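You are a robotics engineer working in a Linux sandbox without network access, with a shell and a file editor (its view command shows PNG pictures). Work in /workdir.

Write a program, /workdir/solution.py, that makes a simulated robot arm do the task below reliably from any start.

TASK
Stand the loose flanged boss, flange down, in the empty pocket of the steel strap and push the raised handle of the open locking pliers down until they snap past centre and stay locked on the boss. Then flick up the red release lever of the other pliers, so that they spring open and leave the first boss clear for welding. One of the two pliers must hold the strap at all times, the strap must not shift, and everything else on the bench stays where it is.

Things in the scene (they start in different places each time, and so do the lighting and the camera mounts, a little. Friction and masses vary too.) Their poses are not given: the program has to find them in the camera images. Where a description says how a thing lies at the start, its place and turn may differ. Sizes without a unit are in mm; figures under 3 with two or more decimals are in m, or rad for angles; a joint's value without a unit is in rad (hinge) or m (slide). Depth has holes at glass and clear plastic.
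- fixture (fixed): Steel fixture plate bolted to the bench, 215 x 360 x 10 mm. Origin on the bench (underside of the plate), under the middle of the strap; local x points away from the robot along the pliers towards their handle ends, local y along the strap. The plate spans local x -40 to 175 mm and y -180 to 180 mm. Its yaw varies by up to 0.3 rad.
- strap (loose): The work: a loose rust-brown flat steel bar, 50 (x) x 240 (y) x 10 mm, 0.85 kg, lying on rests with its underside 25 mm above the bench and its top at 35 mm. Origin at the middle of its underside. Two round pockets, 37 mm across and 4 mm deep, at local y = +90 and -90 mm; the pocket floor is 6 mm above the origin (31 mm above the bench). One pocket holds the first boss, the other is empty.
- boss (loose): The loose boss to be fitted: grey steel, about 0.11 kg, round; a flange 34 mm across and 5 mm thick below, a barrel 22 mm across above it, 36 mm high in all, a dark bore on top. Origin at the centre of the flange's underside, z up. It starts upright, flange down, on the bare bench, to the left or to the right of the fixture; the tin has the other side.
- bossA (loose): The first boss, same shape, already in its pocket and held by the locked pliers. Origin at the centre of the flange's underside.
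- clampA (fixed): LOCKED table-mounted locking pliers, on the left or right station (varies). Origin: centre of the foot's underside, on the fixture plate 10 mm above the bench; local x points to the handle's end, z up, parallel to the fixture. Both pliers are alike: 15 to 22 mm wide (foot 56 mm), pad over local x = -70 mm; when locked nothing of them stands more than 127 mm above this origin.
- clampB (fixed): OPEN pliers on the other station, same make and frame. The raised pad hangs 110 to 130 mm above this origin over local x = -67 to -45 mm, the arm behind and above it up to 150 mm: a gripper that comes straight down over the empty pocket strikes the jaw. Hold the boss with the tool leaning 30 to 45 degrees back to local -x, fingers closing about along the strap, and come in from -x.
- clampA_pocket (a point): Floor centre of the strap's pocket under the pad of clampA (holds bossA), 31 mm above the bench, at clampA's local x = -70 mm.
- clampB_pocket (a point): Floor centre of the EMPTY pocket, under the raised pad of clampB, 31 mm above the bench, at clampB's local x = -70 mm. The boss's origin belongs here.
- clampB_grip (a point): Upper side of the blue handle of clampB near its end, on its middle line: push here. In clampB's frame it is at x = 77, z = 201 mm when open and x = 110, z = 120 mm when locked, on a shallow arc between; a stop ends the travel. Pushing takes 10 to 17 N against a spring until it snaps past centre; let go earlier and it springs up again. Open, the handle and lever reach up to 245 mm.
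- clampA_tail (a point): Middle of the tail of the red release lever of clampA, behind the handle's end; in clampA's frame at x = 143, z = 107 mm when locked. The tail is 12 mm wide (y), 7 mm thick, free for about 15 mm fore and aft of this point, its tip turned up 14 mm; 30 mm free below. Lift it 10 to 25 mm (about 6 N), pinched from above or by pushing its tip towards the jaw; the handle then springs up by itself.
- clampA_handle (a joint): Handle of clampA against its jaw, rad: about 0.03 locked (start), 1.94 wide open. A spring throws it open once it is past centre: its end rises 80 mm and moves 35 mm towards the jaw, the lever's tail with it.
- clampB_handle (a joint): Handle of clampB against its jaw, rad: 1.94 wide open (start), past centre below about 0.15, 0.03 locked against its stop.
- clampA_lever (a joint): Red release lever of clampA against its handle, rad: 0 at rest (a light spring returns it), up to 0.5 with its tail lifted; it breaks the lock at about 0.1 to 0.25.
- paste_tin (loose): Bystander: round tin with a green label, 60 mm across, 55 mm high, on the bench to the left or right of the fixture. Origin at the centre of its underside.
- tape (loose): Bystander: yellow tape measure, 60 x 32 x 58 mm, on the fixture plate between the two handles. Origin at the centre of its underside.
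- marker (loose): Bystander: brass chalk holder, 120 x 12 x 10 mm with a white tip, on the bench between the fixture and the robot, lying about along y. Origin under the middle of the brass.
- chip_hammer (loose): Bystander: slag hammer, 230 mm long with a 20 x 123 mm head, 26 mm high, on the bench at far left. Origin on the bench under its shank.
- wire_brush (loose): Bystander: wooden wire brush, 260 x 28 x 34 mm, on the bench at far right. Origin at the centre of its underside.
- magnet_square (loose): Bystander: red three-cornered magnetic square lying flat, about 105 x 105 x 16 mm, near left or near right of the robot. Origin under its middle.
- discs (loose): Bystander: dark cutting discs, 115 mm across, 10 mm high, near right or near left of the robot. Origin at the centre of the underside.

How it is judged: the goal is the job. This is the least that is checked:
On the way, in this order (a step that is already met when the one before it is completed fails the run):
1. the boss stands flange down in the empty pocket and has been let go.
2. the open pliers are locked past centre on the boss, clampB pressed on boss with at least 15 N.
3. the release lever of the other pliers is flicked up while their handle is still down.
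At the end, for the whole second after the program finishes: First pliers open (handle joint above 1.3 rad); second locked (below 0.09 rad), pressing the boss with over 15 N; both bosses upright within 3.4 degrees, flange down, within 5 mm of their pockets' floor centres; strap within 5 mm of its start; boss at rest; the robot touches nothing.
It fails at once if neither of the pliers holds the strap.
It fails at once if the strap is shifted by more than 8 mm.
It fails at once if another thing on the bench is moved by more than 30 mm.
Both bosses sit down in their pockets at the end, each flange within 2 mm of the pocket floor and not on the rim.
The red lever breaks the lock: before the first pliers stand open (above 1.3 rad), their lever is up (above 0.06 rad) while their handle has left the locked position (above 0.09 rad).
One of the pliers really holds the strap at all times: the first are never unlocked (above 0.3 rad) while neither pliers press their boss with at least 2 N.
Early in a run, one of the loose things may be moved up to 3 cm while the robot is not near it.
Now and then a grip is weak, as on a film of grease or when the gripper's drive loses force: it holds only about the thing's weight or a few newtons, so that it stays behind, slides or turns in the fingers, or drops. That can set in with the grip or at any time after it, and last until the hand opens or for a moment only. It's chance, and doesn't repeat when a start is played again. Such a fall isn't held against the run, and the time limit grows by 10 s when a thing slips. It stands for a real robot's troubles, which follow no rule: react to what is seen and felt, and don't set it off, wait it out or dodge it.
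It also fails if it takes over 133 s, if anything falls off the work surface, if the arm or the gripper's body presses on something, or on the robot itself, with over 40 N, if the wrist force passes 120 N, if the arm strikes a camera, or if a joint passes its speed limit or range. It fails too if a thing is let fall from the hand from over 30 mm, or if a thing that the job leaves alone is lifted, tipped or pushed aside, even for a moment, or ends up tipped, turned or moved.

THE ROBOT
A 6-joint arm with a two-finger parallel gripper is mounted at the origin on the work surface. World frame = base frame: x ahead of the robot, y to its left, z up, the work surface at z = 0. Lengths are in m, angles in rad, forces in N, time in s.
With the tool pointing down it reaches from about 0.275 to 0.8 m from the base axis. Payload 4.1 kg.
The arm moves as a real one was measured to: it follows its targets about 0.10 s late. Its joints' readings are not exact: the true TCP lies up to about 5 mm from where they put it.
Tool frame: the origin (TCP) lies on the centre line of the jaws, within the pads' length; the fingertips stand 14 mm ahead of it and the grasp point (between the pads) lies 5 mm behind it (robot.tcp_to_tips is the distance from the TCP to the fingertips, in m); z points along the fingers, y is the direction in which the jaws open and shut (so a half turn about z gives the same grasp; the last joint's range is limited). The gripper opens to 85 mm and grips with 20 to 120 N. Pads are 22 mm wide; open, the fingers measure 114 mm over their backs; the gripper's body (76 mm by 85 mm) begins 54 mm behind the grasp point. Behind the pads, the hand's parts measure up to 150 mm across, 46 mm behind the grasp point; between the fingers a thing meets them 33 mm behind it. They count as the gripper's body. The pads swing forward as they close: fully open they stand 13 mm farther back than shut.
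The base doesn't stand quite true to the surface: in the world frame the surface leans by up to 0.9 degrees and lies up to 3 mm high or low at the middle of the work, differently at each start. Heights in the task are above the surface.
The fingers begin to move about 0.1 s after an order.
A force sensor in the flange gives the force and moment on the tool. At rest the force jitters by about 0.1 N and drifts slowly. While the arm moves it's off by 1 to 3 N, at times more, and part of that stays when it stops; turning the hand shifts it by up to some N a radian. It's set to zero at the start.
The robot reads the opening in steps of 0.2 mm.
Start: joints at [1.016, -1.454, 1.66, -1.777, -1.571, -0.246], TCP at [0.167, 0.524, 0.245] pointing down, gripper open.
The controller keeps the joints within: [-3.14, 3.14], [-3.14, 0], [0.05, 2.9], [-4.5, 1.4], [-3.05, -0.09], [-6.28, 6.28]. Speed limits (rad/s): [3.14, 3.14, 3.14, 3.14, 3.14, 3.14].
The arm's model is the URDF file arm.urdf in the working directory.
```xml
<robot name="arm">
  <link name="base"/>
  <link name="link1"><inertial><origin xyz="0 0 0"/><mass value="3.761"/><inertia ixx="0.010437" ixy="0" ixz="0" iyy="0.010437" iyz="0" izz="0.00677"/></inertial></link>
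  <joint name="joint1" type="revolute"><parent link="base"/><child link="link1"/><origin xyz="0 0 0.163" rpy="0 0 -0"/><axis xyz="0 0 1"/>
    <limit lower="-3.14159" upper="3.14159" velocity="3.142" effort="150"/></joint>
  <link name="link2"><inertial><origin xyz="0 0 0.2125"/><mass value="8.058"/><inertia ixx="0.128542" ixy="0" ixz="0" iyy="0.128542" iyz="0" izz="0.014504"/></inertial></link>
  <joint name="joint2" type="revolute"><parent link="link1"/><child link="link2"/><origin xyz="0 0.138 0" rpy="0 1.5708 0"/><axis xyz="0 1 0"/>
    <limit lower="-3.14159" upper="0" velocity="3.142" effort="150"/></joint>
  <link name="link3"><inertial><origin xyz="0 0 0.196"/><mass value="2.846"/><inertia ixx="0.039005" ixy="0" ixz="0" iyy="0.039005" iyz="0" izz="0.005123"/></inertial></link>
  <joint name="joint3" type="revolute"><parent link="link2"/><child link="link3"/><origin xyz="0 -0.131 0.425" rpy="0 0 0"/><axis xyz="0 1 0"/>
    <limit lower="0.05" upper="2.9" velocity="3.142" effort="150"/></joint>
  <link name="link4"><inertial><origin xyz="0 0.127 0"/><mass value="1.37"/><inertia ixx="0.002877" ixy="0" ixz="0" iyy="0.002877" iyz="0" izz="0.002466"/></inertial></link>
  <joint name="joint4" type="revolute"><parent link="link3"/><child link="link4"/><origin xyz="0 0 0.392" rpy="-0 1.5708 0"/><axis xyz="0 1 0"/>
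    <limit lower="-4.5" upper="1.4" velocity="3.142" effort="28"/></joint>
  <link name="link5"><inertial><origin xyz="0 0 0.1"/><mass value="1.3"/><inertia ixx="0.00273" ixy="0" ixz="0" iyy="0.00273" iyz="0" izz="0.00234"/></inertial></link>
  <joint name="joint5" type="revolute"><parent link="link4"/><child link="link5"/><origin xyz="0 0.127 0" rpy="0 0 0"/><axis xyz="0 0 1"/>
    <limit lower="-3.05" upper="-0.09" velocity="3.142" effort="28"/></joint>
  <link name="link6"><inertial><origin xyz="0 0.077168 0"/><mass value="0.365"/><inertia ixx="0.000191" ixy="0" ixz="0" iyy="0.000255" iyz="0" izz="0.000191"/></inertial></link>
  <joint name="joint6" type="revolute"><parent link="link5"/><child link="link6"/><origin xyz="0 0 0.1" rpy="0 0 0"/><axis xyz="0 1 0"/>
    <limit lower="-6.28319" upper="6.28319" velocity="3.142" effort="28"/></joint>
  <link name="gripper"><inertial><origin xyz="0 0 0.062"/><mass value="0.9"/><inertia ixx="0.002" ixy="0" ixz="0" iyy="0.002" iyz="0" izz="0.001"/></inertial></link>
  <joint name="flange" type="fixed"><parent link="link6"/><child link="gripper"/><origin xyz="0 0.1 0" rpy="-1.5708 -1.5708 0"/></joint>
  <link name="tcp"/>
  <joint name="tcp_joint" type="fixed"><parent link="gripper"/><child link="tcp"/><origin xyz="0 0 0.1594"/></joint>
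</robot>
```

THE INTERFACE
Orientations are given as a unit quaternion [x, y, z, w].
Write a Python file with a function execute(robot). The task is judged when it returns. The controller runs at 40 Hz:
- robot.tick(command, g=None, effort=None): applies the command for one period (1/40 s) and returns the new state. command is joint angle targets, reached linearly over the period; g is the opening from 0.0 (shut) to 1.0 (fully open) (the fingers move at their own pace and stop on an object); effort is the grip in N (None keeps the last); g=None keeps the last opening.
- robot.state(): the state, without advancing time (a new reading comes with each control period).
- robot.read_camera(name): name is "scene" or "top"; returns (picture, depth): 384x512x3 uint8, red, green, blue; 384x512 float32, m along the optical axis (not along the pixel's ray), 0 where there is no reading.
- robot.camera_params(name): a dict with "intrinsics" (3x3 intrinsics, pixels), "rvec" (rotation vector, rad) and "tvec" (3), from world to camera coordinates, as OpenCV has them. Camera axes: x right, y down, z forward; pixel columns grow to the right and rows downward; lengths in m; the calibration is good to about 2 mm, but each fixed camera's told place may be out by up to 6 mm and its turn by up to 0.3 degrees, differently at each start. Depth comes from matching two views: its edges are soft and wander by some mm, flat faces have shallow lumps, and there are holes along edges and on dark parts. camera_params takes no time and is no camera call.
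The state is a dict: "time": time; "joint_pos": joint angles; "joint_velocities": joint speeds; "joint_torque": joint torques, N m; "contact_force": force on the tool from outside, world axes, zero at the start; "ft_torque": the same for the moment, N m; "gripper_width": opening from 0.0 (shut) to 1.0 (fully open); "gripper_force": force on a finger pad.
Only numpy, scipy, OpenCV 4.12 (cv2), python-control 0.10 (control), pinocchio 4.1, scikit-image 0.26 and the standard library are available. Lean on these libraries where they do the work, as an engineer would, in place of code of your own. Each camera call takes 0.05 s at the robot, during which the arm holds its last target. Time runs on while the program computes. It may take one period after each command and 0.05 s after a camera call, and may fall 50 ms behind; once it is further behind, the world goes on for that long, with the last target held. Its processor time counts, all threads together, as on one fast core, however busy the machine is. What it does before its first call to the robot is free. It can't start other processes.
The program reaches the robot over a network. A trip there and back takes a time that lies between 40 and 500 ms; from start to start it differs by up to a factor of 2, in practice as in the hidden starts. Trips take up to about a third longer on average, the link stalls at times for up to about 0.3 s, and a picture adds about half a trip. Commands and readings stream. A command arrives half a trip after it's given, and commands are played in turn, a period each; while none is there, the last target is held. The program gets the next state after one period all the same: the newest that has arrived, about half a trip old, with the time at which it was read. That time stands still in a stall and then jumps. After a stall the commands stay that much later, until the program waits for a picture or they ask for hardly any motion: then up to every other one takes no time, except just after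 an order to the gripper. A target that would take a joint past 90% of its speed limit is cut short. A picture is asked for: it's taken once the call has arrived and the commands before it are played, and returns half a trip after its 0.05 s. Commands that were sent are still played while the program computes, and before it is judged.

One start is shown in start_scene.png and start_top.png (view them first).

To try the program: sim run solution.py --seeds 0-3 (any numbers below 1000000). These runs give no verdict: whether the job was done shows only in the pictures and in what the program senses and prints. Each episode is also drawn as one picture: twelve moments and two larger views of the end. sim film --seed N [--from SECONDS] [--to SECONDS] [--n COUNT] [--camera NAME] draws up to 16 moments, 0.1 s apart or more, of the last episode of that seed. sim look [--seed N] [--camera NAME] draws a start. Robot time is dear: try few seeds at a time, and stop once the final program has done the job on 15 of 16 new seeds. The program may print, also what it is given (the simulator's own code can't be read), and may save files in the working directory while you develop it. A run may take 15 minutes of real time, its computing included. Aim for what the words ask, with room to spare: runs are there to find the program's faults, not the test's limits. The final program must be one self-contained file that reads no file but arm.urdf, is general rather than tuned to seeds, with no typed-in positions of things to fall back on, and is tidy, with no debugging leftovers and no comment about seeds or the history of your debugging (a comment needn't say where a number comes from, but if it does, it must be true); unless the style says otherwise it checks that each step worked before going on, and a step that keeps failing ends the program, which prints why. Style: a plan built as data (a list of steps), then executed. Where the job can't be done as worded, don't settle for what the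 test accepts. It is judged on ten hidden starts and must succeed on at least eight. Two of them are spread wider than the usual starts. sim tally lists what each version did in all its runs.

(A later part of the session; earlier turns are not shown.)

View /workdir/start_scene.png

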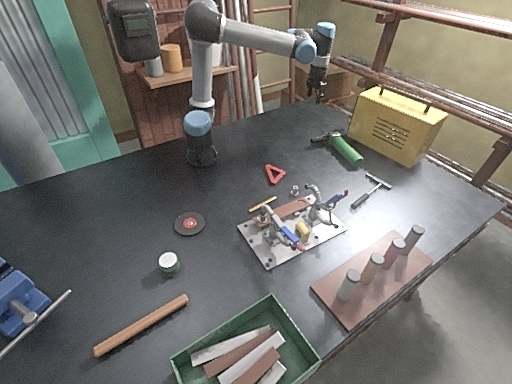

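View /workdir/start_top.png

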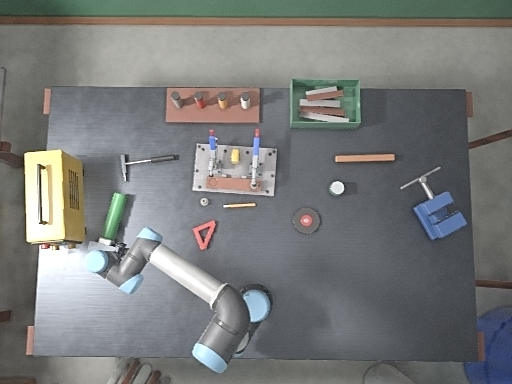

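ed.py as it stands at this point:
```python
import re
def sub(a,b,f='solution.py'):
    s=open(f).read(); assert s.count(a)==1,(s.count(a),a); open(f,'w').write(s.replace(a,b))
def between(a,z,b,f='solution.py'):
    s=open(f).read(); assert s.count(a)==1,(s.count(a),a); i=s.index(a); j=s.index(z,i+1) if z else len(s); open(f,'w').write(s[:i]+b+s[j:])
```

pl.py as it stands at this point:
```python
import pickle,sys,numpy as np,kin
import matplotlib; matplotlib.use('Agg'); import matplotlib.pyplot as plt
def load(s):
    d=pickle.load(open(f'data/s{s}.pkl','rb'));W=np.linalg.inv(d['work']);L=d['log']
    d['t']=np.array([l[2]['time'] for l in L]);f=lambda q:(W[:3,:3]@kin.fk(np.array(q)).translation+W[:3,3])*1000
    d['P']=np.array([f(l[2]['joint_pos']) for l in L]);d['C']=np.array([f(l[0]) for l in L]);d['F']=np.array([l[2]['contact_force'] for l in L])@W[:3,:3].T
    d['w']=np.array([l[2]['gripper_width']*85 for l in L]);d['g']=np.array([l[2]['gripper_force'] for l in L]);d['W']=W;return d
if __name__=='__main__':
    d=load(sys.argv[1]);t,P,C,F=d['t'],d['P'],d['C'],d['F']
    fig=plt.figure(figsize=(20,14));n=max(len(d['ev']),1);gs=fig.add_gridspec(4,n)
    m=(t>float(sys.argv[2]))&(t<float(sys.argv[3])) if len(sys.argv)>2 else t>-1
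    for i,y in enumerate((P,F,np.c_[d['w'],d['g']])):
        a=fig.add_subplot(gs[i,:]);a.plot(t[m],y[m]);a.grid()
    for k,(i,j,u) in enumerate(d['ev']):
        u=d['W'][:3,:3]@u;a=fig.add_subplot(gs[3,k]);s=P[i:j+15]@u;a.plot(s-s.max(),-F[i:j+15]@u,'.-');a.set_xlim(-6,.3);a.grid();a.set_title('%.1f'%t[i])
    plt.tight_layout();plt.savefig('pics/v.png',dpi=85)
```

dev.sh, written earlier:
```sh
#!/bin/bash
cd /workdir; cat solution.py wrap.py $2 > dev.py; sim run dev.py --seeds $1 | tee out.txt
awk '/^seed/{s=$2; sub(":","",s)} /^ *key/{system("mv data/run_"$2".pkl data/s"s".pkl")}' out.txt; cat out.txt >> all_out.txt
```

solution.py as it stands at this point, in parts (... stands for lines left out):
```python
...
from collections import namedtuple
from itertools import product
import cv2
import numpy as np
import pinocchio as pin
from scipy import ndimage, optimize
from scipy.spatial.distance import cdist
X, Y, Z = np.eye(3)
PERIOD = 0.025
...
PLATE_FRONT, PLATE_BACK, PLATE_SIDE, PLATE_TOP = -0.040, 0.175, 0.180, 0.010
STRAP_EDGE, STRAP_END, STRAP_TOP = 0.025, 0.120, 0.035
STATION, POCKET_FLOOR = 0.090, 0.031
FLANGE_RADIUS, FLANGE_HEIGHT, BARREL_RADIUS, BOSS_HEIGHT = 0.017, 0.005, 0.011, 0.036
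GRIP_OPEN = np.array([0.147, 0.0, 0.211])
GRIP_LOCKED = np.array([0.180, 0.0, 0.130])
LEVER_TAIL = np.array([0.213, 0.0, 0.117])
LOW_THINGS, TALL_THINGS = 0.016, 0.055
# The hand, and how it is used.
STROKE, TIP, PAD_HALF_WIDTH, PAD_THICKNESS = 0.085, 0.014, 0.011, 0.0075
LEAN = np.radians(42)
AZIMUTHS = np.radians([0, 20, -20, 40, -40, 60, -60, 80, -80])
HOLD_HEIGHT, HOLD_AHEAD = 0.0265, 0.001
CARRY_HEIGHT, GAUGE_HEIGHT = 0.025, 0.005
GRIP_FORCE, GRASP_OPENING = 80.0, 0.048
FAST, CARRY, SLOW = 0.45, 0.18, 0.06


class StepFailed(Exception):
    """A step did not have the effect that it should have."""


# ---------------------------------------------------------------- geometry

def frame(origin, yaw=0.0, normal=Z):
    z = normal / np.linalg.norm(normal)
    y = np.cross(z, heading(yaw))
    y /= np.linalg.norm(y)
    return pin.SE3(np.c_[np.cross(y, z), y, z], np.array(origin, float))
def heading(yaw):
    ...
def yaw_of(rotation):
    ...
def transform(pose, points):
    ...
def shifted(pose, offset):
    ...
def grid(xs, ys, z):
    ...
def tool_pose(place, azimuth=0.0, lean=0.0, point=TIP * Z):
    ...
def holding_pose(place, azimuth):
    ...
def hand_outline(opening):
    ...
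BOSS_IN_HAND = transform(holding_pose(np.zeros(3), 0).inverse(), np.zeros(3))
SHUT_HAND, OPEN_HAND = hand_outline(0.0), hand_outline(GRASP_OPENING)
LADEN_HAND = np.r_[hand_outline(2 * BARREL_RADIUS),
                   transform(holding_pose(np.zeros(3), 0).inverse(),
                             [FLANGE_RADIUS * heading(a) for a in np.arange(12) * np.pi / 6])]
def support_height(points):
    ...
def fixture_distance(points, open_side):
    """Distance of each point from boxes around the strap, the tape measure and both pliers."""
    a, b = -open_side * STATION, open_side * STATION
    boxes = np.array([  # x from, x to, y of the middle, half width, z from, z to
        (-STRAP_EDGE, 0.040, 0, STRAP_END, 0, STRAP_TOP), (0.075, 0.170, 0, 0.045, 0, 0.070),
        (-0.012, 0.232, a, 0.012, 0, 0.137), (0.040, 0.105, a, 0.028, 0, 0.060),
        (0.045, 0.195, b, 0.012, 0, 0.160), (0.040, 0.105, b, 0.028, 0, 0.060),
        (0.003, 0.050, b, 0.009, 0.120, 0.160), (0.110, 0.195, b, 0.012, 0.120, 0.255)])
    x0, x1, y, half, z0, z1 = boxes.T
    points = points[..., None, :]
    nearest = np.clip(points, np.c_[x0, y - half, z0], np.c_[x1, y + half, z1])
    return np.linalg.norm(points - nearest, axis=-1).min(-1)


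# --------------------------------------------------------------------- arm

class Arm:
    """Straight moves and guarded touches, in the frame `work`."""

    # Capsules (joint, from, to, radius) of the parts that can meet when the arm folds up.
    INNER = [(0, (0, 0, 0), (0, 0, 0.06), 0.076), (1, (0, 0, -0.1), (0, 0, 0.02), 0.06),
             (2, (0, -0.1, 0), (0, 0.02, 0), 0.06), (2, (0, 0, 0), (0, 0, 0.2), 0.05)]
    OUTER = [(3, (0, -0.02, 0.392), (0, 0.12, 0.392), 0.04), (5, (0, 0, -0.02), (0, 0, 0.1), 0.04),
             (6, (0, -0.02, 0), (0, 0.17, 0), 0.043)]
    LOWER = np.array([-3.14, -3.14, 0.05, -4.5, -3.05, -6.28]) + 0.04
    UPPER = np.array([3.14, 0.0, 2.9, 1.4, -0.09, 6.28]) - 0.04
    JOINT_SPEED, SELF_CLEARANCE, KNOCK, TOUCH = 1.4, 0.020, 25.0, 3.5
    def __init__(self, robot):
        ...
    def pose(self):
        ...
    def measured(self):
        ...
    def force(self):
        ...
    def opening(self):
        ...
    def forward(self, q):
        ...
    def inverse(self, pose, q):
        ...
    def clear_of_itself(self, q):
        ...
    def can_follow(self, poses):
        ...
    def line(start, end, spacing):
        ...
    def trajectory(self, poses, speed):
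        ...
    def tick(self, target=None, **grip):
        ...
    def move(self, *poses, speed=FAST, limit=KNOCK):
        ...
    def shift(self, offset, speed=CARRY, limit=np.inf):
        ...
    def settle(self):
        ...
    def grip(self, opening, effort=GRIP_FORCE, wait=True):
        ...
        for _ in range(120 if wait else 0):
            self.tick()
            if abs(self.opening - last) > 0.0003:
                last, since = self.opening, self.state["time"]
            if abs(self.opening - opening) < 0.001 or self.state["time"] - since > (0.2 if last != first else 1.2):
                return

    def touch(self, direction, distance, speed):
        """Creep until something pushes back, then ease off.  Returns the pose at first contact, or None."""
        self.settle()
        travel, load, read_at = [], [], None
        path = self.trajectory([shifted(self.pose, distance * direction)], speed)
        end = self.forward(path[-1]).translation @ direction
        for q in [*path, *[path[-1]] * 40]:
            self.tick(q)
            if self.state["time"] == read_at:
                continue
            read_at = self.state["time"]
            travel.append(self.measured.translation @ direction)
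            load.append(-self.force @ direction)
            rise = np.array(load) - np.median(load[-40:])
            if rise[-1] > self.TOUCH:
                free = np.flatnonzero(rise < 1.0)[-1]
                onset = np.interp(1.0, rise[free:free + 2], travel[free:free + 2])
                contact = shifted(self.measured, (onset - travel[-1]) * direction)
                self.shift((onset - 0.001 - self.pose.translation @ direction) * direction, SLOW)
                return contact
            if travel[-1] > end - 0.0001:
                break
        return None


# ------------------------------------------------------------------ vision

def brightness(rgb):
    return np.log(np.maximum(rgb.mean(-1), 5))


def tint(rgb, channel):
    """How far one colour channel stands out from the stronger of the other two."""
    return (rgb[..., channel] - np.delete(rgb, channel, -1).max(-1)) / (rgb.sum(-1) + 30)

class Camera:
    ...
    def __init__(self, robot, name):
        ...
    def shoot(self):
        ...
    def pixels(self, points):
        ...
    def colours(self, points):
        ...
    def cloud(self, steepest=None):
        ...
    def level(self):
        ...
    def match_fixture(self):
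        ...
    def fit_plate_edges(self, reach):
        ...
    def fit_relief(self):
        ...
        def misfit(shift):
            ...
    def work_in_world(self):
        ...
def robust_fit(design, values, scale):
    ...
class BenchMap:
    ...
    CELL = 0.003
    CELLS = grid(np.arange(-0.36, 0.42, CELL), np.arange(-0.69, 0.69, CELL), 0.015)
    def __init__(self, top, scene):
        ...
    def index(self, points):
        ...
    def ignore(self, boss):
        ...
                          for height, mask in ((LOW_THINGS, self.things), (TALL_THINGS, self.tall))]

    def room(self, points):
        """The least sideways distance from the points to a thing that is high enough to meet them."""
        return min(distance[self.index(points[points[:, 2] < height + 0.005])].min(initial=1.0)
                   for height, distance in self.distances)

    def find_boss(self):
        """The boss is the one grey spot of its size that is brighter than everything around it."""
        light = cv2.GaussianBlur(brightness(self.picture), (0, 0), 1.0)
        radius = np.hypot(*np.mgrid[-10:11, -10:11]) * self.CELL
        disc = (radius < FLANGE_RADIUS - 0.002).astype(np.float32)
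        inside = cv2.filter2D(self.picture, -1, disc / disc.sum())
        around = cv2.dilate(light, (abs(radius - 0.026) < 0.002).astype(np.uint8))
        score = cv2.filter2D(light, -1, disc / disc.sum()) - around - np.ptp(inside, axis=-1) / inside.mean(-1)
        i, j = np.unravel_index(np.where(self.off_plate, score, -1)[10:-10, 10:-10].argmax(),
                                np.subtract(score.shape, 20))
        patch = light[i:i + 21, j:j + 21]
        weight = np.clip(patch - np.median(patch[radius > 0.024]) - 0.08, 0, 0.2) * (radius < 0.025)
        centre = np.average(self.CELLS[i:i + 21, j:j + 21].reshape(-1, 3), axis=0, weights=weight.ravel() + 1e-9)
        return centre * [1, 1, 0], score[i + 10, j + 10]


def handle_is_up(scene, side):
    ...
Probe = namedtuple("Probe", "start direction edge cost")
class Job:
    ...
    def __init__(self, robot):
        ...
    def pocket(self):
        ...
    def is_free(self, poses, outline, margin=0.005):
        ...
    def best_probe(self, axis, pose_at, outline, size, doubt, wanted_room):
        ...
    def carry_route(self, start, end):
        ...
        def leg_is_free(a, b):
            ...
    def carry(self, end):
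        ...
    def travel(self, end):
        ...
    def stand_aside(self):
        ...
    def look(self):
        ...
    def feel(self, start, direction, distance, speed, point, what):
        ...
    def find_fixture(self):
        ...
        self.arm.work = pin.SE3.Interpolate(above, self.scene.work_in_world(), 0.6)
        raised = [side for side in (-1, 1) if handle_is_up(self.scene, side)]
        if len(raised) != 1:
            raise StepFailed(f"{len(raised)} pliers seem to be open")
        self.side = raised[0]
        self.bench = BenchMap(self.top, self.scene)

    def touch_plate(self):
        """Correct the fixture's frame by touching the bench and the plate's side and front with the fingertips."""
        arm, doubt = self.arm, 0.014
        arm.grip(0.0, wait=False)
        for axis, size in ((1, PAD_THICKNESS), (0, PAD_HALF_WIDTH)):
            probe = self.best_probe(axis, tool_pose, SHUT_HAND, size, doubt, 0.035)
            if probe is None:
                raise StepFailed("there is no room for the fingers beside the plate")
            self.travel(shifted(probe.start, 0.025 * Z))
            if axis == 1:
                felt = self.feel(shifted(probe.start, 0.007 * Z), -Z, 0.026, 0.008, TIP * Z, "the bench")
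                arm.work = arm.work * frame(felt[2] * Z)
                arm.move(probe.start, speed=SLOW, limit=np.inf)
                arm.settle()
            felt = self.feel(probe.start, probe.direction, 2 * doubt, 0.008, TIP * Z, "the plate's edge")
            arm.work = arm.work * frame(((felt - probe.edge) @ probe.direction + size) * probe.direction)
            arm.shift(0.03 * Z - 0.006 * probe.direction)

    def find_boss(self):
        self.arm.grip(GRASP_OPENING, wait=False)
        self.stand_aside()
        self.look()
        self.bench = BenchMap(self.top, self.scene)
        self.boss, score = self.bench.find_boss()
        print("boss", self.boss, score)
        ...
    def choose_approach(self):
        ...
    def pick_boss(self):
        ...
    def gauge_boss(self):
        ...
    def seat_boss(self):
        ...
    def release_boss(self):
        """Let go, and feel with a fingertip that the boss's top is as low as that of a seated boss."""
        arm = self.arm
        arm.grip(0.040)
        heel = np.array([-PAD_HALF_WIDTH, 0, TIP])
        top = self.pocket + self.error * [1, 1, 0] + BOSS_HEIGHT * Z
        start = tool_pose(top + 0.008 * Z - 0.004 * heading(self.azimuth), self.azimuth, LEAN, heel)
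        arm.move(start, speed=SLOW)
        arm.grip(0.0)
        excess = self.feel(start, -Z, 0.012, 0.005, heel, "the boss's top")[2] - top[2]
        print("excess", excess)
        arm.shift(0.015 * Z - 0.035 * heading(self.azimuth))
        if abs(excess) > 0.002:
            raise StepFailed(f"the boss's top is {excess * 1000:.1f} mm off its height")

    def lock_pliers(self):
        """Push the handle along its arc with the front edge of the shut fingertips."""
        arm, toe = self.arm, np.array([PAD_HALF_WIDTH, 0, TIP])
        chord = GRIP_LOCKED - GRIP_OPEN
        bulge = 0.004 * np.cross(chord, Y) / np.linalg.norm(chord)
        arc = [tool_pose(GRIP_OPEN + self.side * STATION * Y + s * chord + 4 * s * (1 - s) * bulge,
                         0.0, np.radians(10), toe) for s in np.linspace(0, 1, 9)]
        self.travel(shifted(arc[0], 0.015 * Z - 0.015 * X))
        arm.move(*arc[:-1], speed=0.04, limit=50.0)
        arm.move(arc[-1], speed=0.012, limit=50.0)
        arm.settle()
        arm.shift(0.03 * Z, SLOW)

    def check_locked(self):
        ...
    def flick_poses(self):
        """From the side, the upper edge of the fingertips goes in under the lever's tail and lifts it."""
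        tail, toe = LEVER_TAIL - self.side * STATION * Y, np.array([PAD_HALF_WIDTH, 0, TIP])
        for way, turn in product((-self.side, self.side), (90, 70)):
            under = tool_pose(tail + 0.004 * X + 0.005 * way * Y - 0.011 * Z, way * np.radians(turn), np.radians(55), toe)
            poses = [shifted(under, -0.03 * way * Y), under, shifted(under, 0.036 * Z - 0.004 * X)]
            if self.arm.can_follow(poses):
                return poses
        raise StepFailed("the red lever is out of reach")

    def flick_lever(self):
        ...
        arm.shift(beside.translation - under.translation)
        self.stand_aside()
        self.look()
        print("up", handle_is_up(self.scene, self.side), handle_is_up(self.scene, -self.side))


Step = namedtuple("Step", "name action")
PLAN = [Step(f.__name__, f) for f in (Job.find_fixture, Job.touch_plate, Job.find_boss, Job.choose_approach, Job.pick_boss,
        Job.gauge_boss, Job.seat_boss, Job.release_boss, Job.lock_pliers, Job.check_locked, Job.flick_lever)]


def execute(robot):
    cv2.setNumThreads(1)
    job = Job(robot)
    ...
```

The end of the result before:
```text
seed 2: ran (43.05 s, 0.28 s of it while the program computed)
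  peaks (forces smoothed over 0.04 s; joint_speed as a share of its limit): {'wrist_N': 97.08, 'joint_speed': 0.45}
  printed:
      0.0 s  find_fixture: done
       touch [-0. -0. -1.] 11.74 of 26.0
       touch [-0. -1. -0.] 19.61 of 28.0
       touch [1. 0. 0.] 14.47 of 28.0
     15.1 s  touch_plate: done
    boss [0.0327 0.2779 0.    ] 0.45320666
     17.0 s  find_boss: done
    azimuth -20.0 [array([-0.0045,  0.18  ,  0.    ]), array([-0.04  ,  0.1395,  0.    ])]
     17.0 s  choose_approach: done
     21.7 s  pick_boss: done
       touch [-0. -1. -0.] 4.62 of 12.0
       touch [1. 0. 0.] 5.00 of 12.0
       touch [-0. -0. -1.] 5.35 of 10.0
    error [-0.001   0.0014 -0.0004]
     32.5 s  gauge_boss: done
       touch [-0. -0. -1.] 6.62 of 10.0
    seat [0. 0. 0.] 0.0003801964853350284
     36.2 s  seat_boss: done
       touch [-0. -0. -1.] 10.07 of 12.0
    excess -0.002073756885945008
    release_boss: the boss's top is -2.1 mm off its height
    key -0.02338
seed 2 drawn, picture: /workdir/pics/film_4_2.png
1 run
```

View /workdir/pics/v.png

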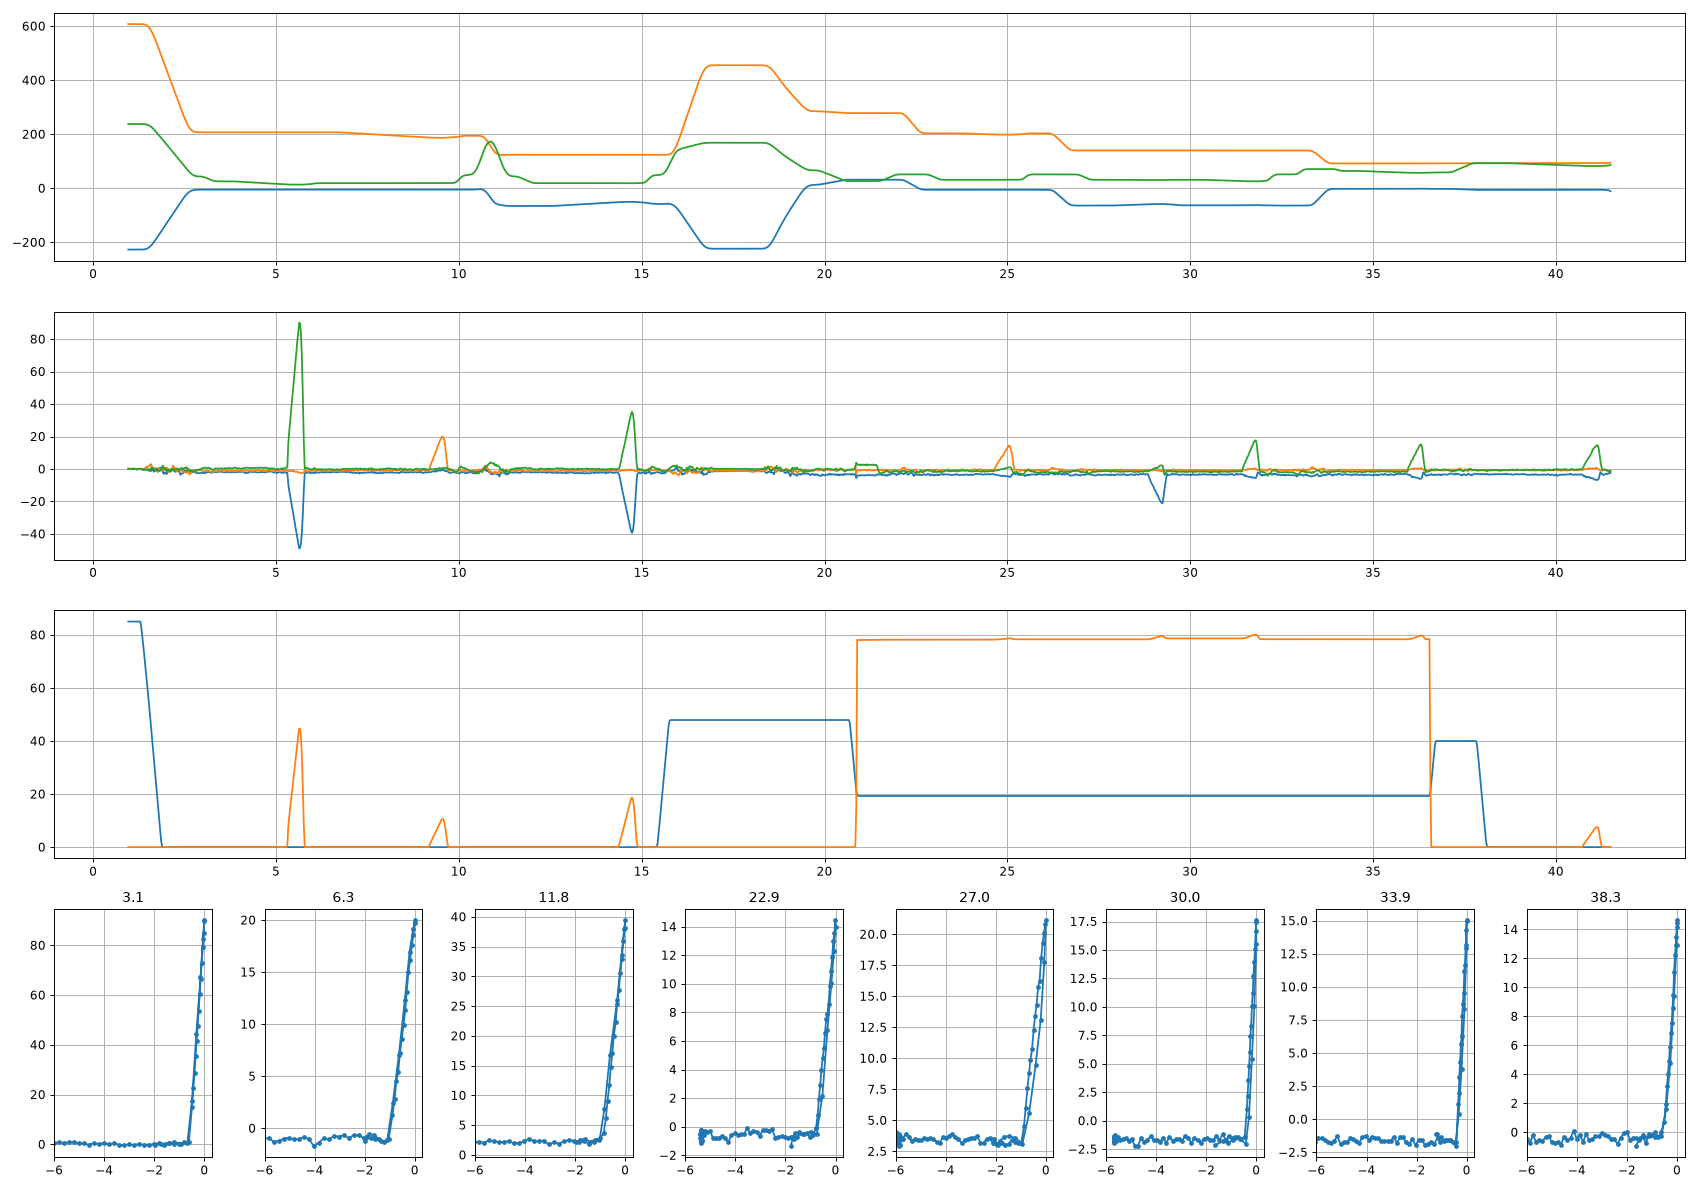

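```bash
cd /workdir; python - <<'E'
from ed import *
import pickle; print(pickle.load(open('data/s2.pkl','rb'))['work'][:3,3])
between('    def touch_plate','    def find_boss(self):\n        self.arm','''    def touch_plate_top(self):
        """Correct the fixture's height with the heel of the fingertips; a leaning hand touches softly."""
        arm = self.arm
        arm.grip(0.0, wait=False)
        starts = (tool_pose([0.010, side * 0.152, PLATE_TOP + CAMERA_DOUBT], azimuth, LEAN, HEEL)
                  for side in (self.side, -self.side) for azimuth in AZIMUTHS)
        start = first((s for s in starts if self.is_free([shifted(s, -CAMERA_DOUBT * Z)], SHUT_HAND, CAMERA_DOUBT)),
                      "there is no room for the fingers on the plate")
        self.travel(shifted(start, 0.02 * Z))
        felt = self.feel(start, -Z, 2 * CAMERA_DOUBT, 0.008, HEEL, "the plate's top")
        arm.work = arm.work * frame((felt[2] - PLATE_TOP) * Z)
        arm.shift(0.03 * Z)

    def touch_plate_edges(self):
        """Correct the fixture's place by touching the plate's side and front with the fingertips."""
        arm = self.arm
        for axis, size, speed in ((1, PAD_THICKNESS, 0.008), (0, PAD_HALF_WIDTH, 0.005)):
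            probe = self.best_probe(axis, tool_pose, SHUT_HAND, size, CAMERA_DOUBT, 0.035)
            if probe is None:
                raise StepFailed("there is no room for the fingers beside the plate")
            self.travel(shifted(probe.start, 0.025 * Z))
            felt = self.feel(probe.start, probe.direction, 2 * CAMERA_DOUBT, speed, TIP * Z, "the plate's edge")
            arm.work = arm.work * frame(((felt - probe.edge) @ probe.direction + size) * probe.direction)
            arm.shift(0.03 * Z - 0.006 * probe.direction)

''')
sub('Job.touch_plate,','Job.touch_plate_top, Job.touch_plate_edges,')
sub('FAST, CARRY, SLOW = 0.45, 0.18, 0.06\n','''FAST, CARRY, SLOW = 0.45, 0.18, 0.06
CAMERA_DOUBT = 0.014
HEEL, TOE = np.array([-0.010, 0.0, 0.013]), np.array([0.010, 0.0, 0.013])
''')
sub('''# ---------------------------------------------------------------- geometry''','''def first(options, complaint):
    for option in options:
        return option
    raise StepFailed(complaint)


# ---------------------------------------------------------------- geometry''')
sub('heel = np.array([-PAD_HALF_WIDTH, 0, TIP])','heel = HEEL')
sub('arm, toe = self.arm, np.array([PAD_HALF_WIDTH, 0, TIP])','arm, toe = self.arm, TOE')
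sub('STATION * Y, np.array([PAD_HALF_WIDTH, 0, TIP])','STATION * Y, TOE')
between('    def touch(self','# -------','''    def touch(self, direction, distance, speed):
        """Creep until something pushes back, then ease off.  Returns the pose at first contact, or None.

        The target never gets more than LEAD ahead of the last reading, which bounds the force on a slow link.
        """
        self.settle()
        start, origin, ordered, read_at = self.pose, self.measured.translation, 0.0, None
        travel, load = [0.0], [-self.force @ direction]
        for _ in range(int((3 * distance / speed + 2) / PERIOD)):
            ordered += np.clip(0.25 * (travel[-1] + self.LEAD - ordered), 0, speed * PERIOD)
            self.tick(self.inverse(shifted(start, min(ordered, distance) * direction), self.target))
            if self.state["time"] == read_at:
                continue
            read_at = self.state["time"]
            travel.append((self.measured.translation - origin) @ direction)
            load.append(-self.force @ direction)
            rise = np.array(load) - np.median(load[-40:])
            if rise[-1] > self.TOUCH:
                free = np.flatnonzero(rise < 1.0)[-1]
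                onset = np.interp(1.0, rise[free:free + 2], travel[free:free + 2])
                contact = shifted(self.measured, (onset - travel[-1]) * direction)
                self.move(shifted(start, (onset - 0.0005) * direction), speed=SLOW, limit=np.inf)
                self.settle()
                return contact
            if travel[-1] > distance - 0.0003:
                break
        return None


''')
sub('TOUCH = 1.4, 0.020, 25.0, 3.5','TOUCH, LEAD = 1.4, 0.020, 25.0, 3.5, 0.0035')
E
./dev.sh 2; python pl.py 2 40 80;python -c "import pickle; print(pickle.load(open('data/s2.pkl','rb'))['work'][:3,3])"
```

View /workdir/pics/v.png

View /workdir/pics/film_5_2.png

```text
[ 0.47255436 -0.04551126  0.00076424]
seed 2: ran (67.18 s, 0.36 s of it while the program computed)
  peaks (forces smoothed over 0.04 s; joint_speed as a share of its limit): {'wrist_N': 54.19, 'joint_speed': 0.45}
  printed:
      0.0 s  find_fixture: done
       touch [-0. -0. -1.] 14.40 of 28.0
      7.2 s  touch_plate_top: done
       touch [-0. -1. -0.] 19.58 of 28.0
       touch [1. 0. 0.] 14.47 of 28.0
     20.7 s  touch_plate_edges: done
    boss [0.0327 0.278  0.    ] 0.43717718
     22.6 s  find_boss: done
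    azimuth -20.0 [array([-0.0045,  0.18  ,  0.    ]), array([-0.04  ,  0.1395,  0.    ])]
     22.6 s  choose_approach: done
     27.4 s  pick_boss: done
       touch [-0. -1. -0.] 4.57 of 12.0
       touch [1. 0. 0.] 4.89 of 12.0
       touch [-0. -0. -1.] 5.38 of 10.0
    error [-0.0011  0.0014 -0.0004]
     39.1 s  gauge_boss: done
       touch [-0. -0. -1.] 6.55 of 10.0
    seat [0. 0. 0.] 0.00045265115664339453
     43.1 s  seat_boss: done
       touch [-0. -0. -1.] 8.03 of 12.0
    excess -2.41552966254166e-05
     48.3 s  release_boss: done
     56.0 s  lock_pliers: done
    up True
     58.5 s  check_locked: done
    up False False
     64.8 s  flick_lever: done
    key -0.02338
seed 2 drawn, picture: /workdir/pics/film_5_2.png
1 run
[ 4.72553998e-01 -4.54813255e-02  1.10215484e-04]
```

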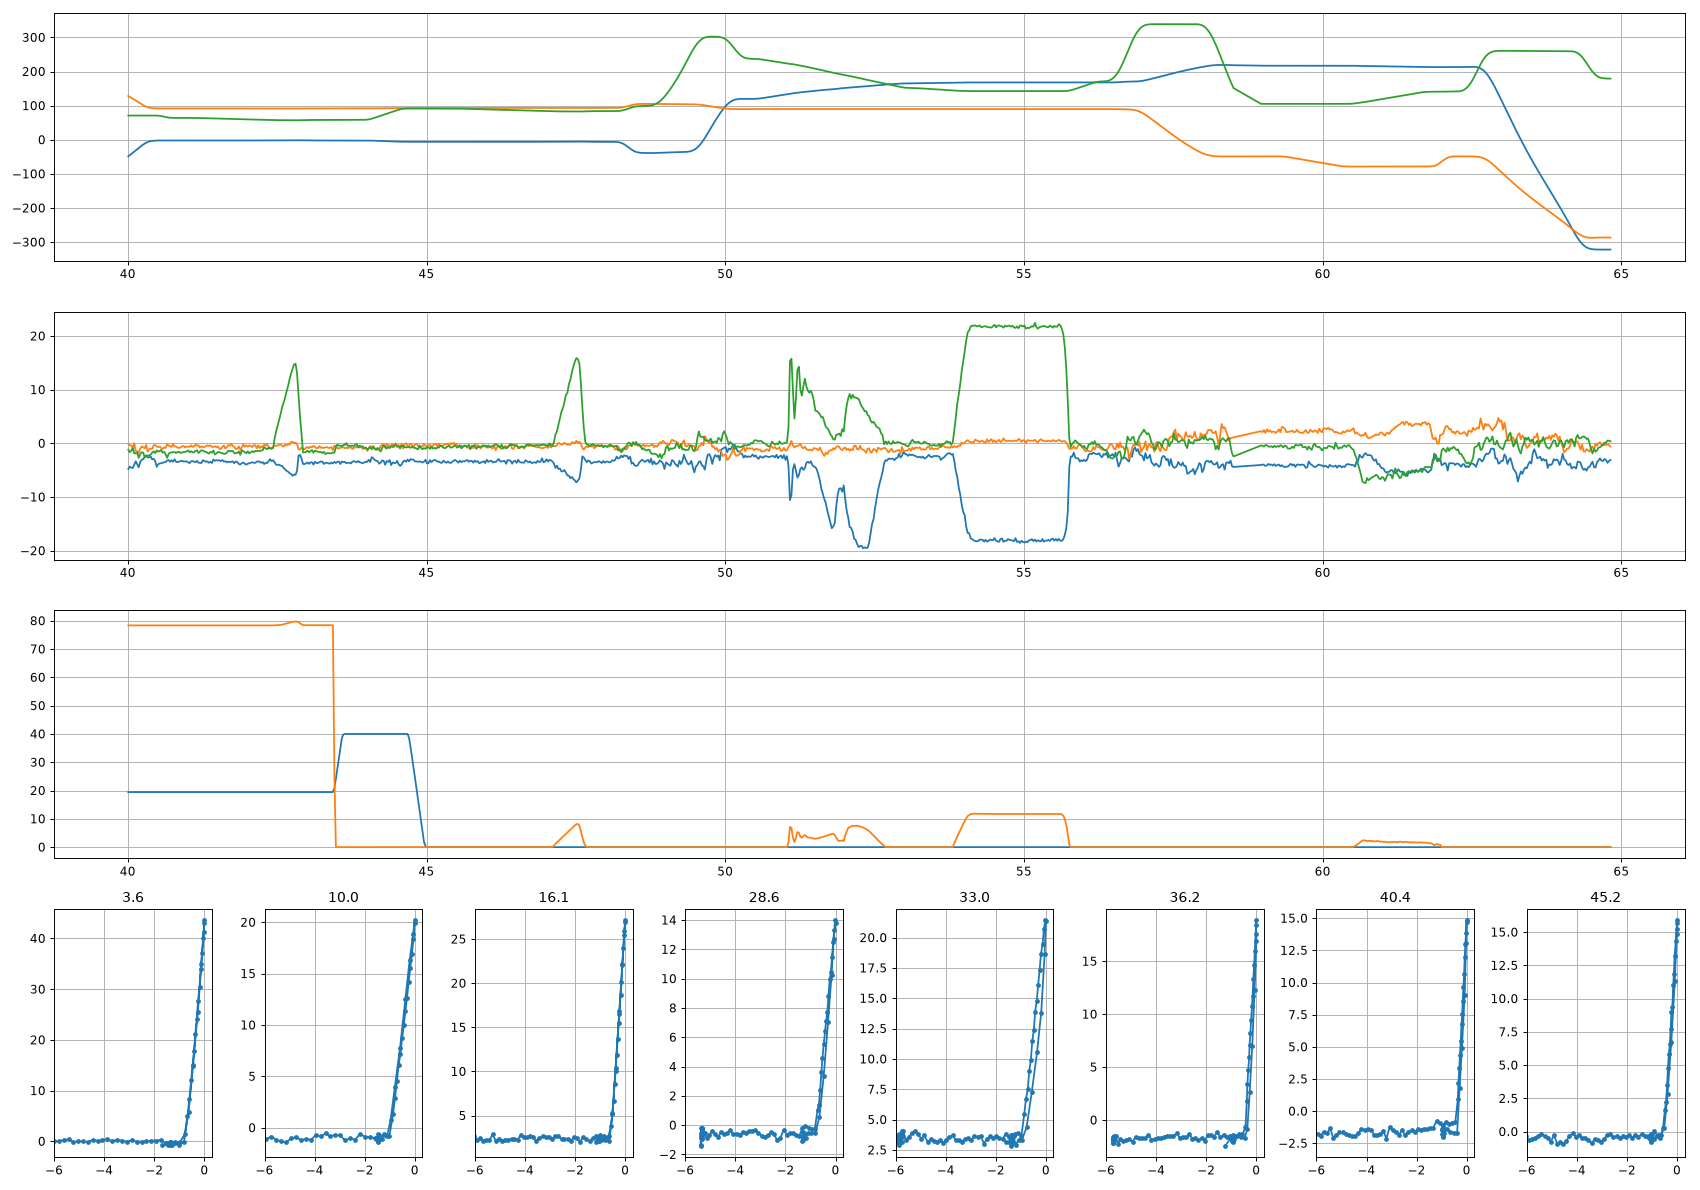

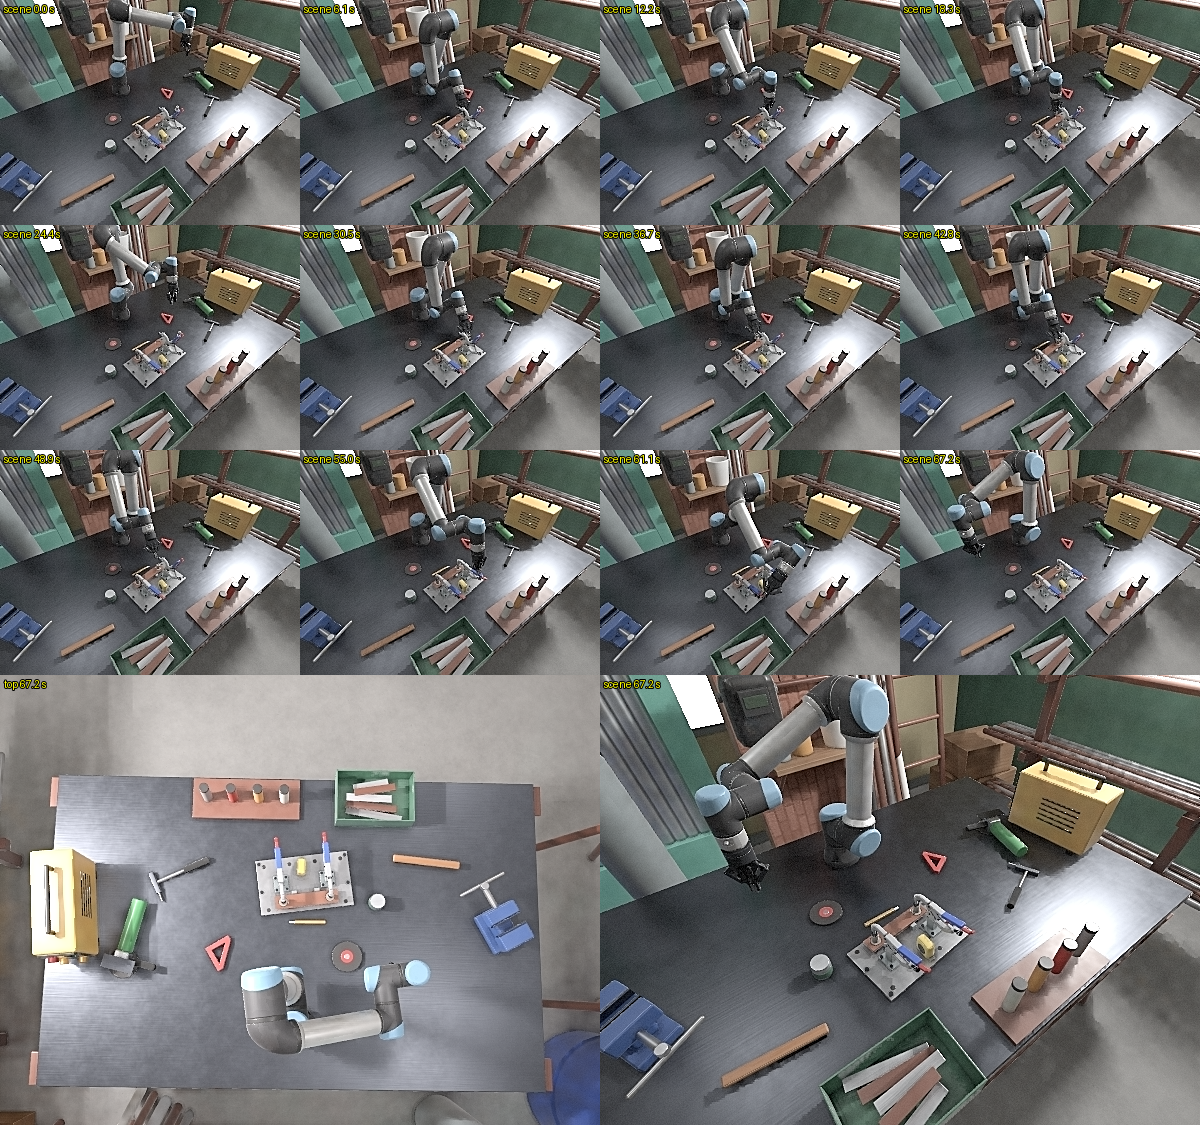

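```bash
cd /workdir; python - <<'E'
from pl import *
d=load(2);np.set_printoptions(precision=1,suppress=True)
for a,b,k in((50.9,54.3,4),(60.3,62.4,3)):
  for i in np.flatnonzero((d['t']>a)&(d['t']<b))[::k]: print('%.2f'%d['t'][i],d['P'][i],d['F'][i],'%.1f'%d['g'][i])
E
sim film --seed 2 --from 60.4 --to 62.2 --n 4; python -c "
import cv2,glob,os;f=max(glob.glob('pics/part*'),key=os.path.getmtime);im=cv2.imread(f);print(im.shape)
import numpy as np
T=[cv2.resize(im[r*450+190:r*450+320,c*600+230:c*600+400],None,fx=5,fy=5,interpolation=cv2.INTER_CUBIC) for r in(0,1) for c in(0,1)]
cv2.imwrite('pics/v.png',np.vstack([np.hstack(T[:2]),np.hstack(T[2:])]))"
```

View /workdir/pics/v.png

```text
50.91 [129.9  90.  227. ] [-2.4 -0.8  0.4] 0.0
51.01 [132.7  90.  224.2] [-3.1 -1.4  0.1] 0.0
51.11 [135.5  89.9 221.9] [-9.6  0.4 15.8] 6.8
51.21 [137.8  89.9 218.7] [-6.4 -0.5 13.7] 5.3
51.31 [140.   89.9 215.5] [-5.  -0.9 10.7] 4.0
51.41 [142.   89.9 212.1] [-3.7 -1.3  9.4] 3.4
51.51 [143.8  89.9 208.3] [-4.4 -1.   6.1] 3.0
51.61 [145.4  89.9 204.4] [-8.4 -1.3  4.8] 3.5
51.71 [146.8  89.9 200.3] [-12.5  -2.    2.8] 4.2
51.81 [148.1  89.9 196.2] [-15.5  -0.9   0.8] 4.7
51.91 [150.2  90.  192.8] [-8.4 -0.7  1.8] 2.1
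52.01 [151.9  90.  189.3] [-10.5  -0.8   4.9] 4.1
52.11 [153.4  89.9 185.9] [-15.8  -1.1   8.3] 7.3
52.21 [154.7  89.9 182.1] [-18.8  -1.1   8.4] 7.6
52.31 [156.   89.9 178.3] [-19.6  -1.2   6.5] 6.9
52.41 [157.4  89.9 174.3] [-18.5  -0.9   5. ] 5.7
52.51 [159.   89.9 170.7] [-12.   -1.2   3.6] 3.5
52.61 [160.6  90.  167.1] [-6.5 -1.1  1.8] 1.4
52.71 [162.1  90.  163.3] [-3.2 -1.3 -0.1] 0.0
52.81 [163.3  90.  159.5] [-2.8 -1.5  0.4] 0.0
52.91 [164.3  90.  155.6] [-1.9 -1.3  0.2] 0.0
53.01 [165.1  90.  152.6] [-2.  -1.4 -0.3] 0.0
53.11 [165.3  90.  151.8] [-2.2 -1.4  0.3] 0.0
53.21 [165.5  90.  151.3] [-2.5 -0.8  0.2] 0.0
53.31 [165.8  90.  150.2] [-2.4 -1.1 -0. ] 0.0
53.41 [166.1  90.  149. ] [-2.1 -0.6 -0.1] 0.0
53.51 [166.3  90.  147.9] [-2.4 -1.  -0.4] 0.0
53.61 [166.6  90.  146.7] [-3.1 -0.3 -0.7] 0.0
53.71 [166.9  90.  145.5] [-2.  -0.8  0.4] 0.0
53.81 [167.1  90.  144.3] [-2.  -0.8  0.2] 0.0
53.91 [167.5  90.  143.5] [-8.2 -0.4  9.1] 4.9
54.01 [167.8  89.9 142.9] [-13.4   0.1  17.2] 9.2
54.11 [168.   89.9 142.5] [-17.7   0.2  21.8] 11.7
54.21 [168.   89.9 142.5] [-18.3   0.5  21.8] 11.8
60.32 [217.  -77.4 105.3] [-4.5  1.8 -0.9] 0.0
60.39 [217.  -78.4 105.2] [-4.   2.2 -0.7] 0.0
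60.47 [216.9 -78.6 105.5] [-4.   2.4 -0.7] 0.0
60.54 [216.8 -78.6 106.6] [-4.4  1.8 -2.2] 0.4
60.62 [216.5 -78.6 108.4] [-2.1  1.6 -4.8] 1.5
60.69 [216.2 -78.5 110.2] [-2.1  1.5 -7.3] 2.3
60.77 [216.  -78.5 112.4] [-2.2  0.9 -6.9] 2.3
60.84 [215.7 -78.5 114.6] [-3.   1.3 -6.2] 2.1
60.92 [215.5 -78.5 116.9] [-3.9  1.5 -6. ] 2.2
60.99 [215.2 -78.5 119.1] [-4.7  2.  -6.3] 2.0
61.07 [214.9 -78.5 121.3] [-5.5  1.9 -6.3] 1.8
61.14 [214.7 -78.5 123.6] [-5.   2.3 -5.9] 1.8
61.22 [214.4 -78.5 125.8] [-5.6  3.1 -4.7] 1.8
61.29 [214.2 -78.4 128. ] [-5.3  3.5 -6.5] 2.0
61.37 [214.  -78.4 130.3] [-6.   3.5 -5.4] 1.8
61.44 [213.7 -78.4 132.5] [-5.3  3.5 -5.2] 1.7
61.52 [213.5 -78.4 134.8] [-5.1  3.3 -5.1] 1.7
61.59 [213.3 -78.4 137.1] [-5.2  3.6 -5.4] 1.7
61.67 [213.  -78.4 139.2] [-4.8  3.8 -5.4] 1.7
61.74 [213.  -78.4 140.4] [-5.2  3.5 -4.5] 1.6
61.82 [212.9 -78.  140.6] [-4.9  2.2 -4.5] 1.3
61.89 [212.9 -75.2 140.8] [-2.1  1.  -2.3] 1.0
61.97 [212.9 -67.3 140.9] [-2.9  1.6 -3.3] 0.9
62.04 [213.1 -57.5 141.1] [-3.7  2.7 -1.3] 0.0
62.12 [213.1 -51.1 141.3] [-3.7  2.7 -1.4] 0.0
62.19 [213.1 -48.9 141.4] [-3.7  2.2 -0.6] 0.0
62.27 [213.  -48.6 141.7] [-3.8  2.2 -1.1] 0.0
62.34 [213.  -48.6 144.6] [-3.9  1.9 -2.4] 0.0
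picture: /workdir/pics/part_1_2.png
(900, 1200, 3)
```

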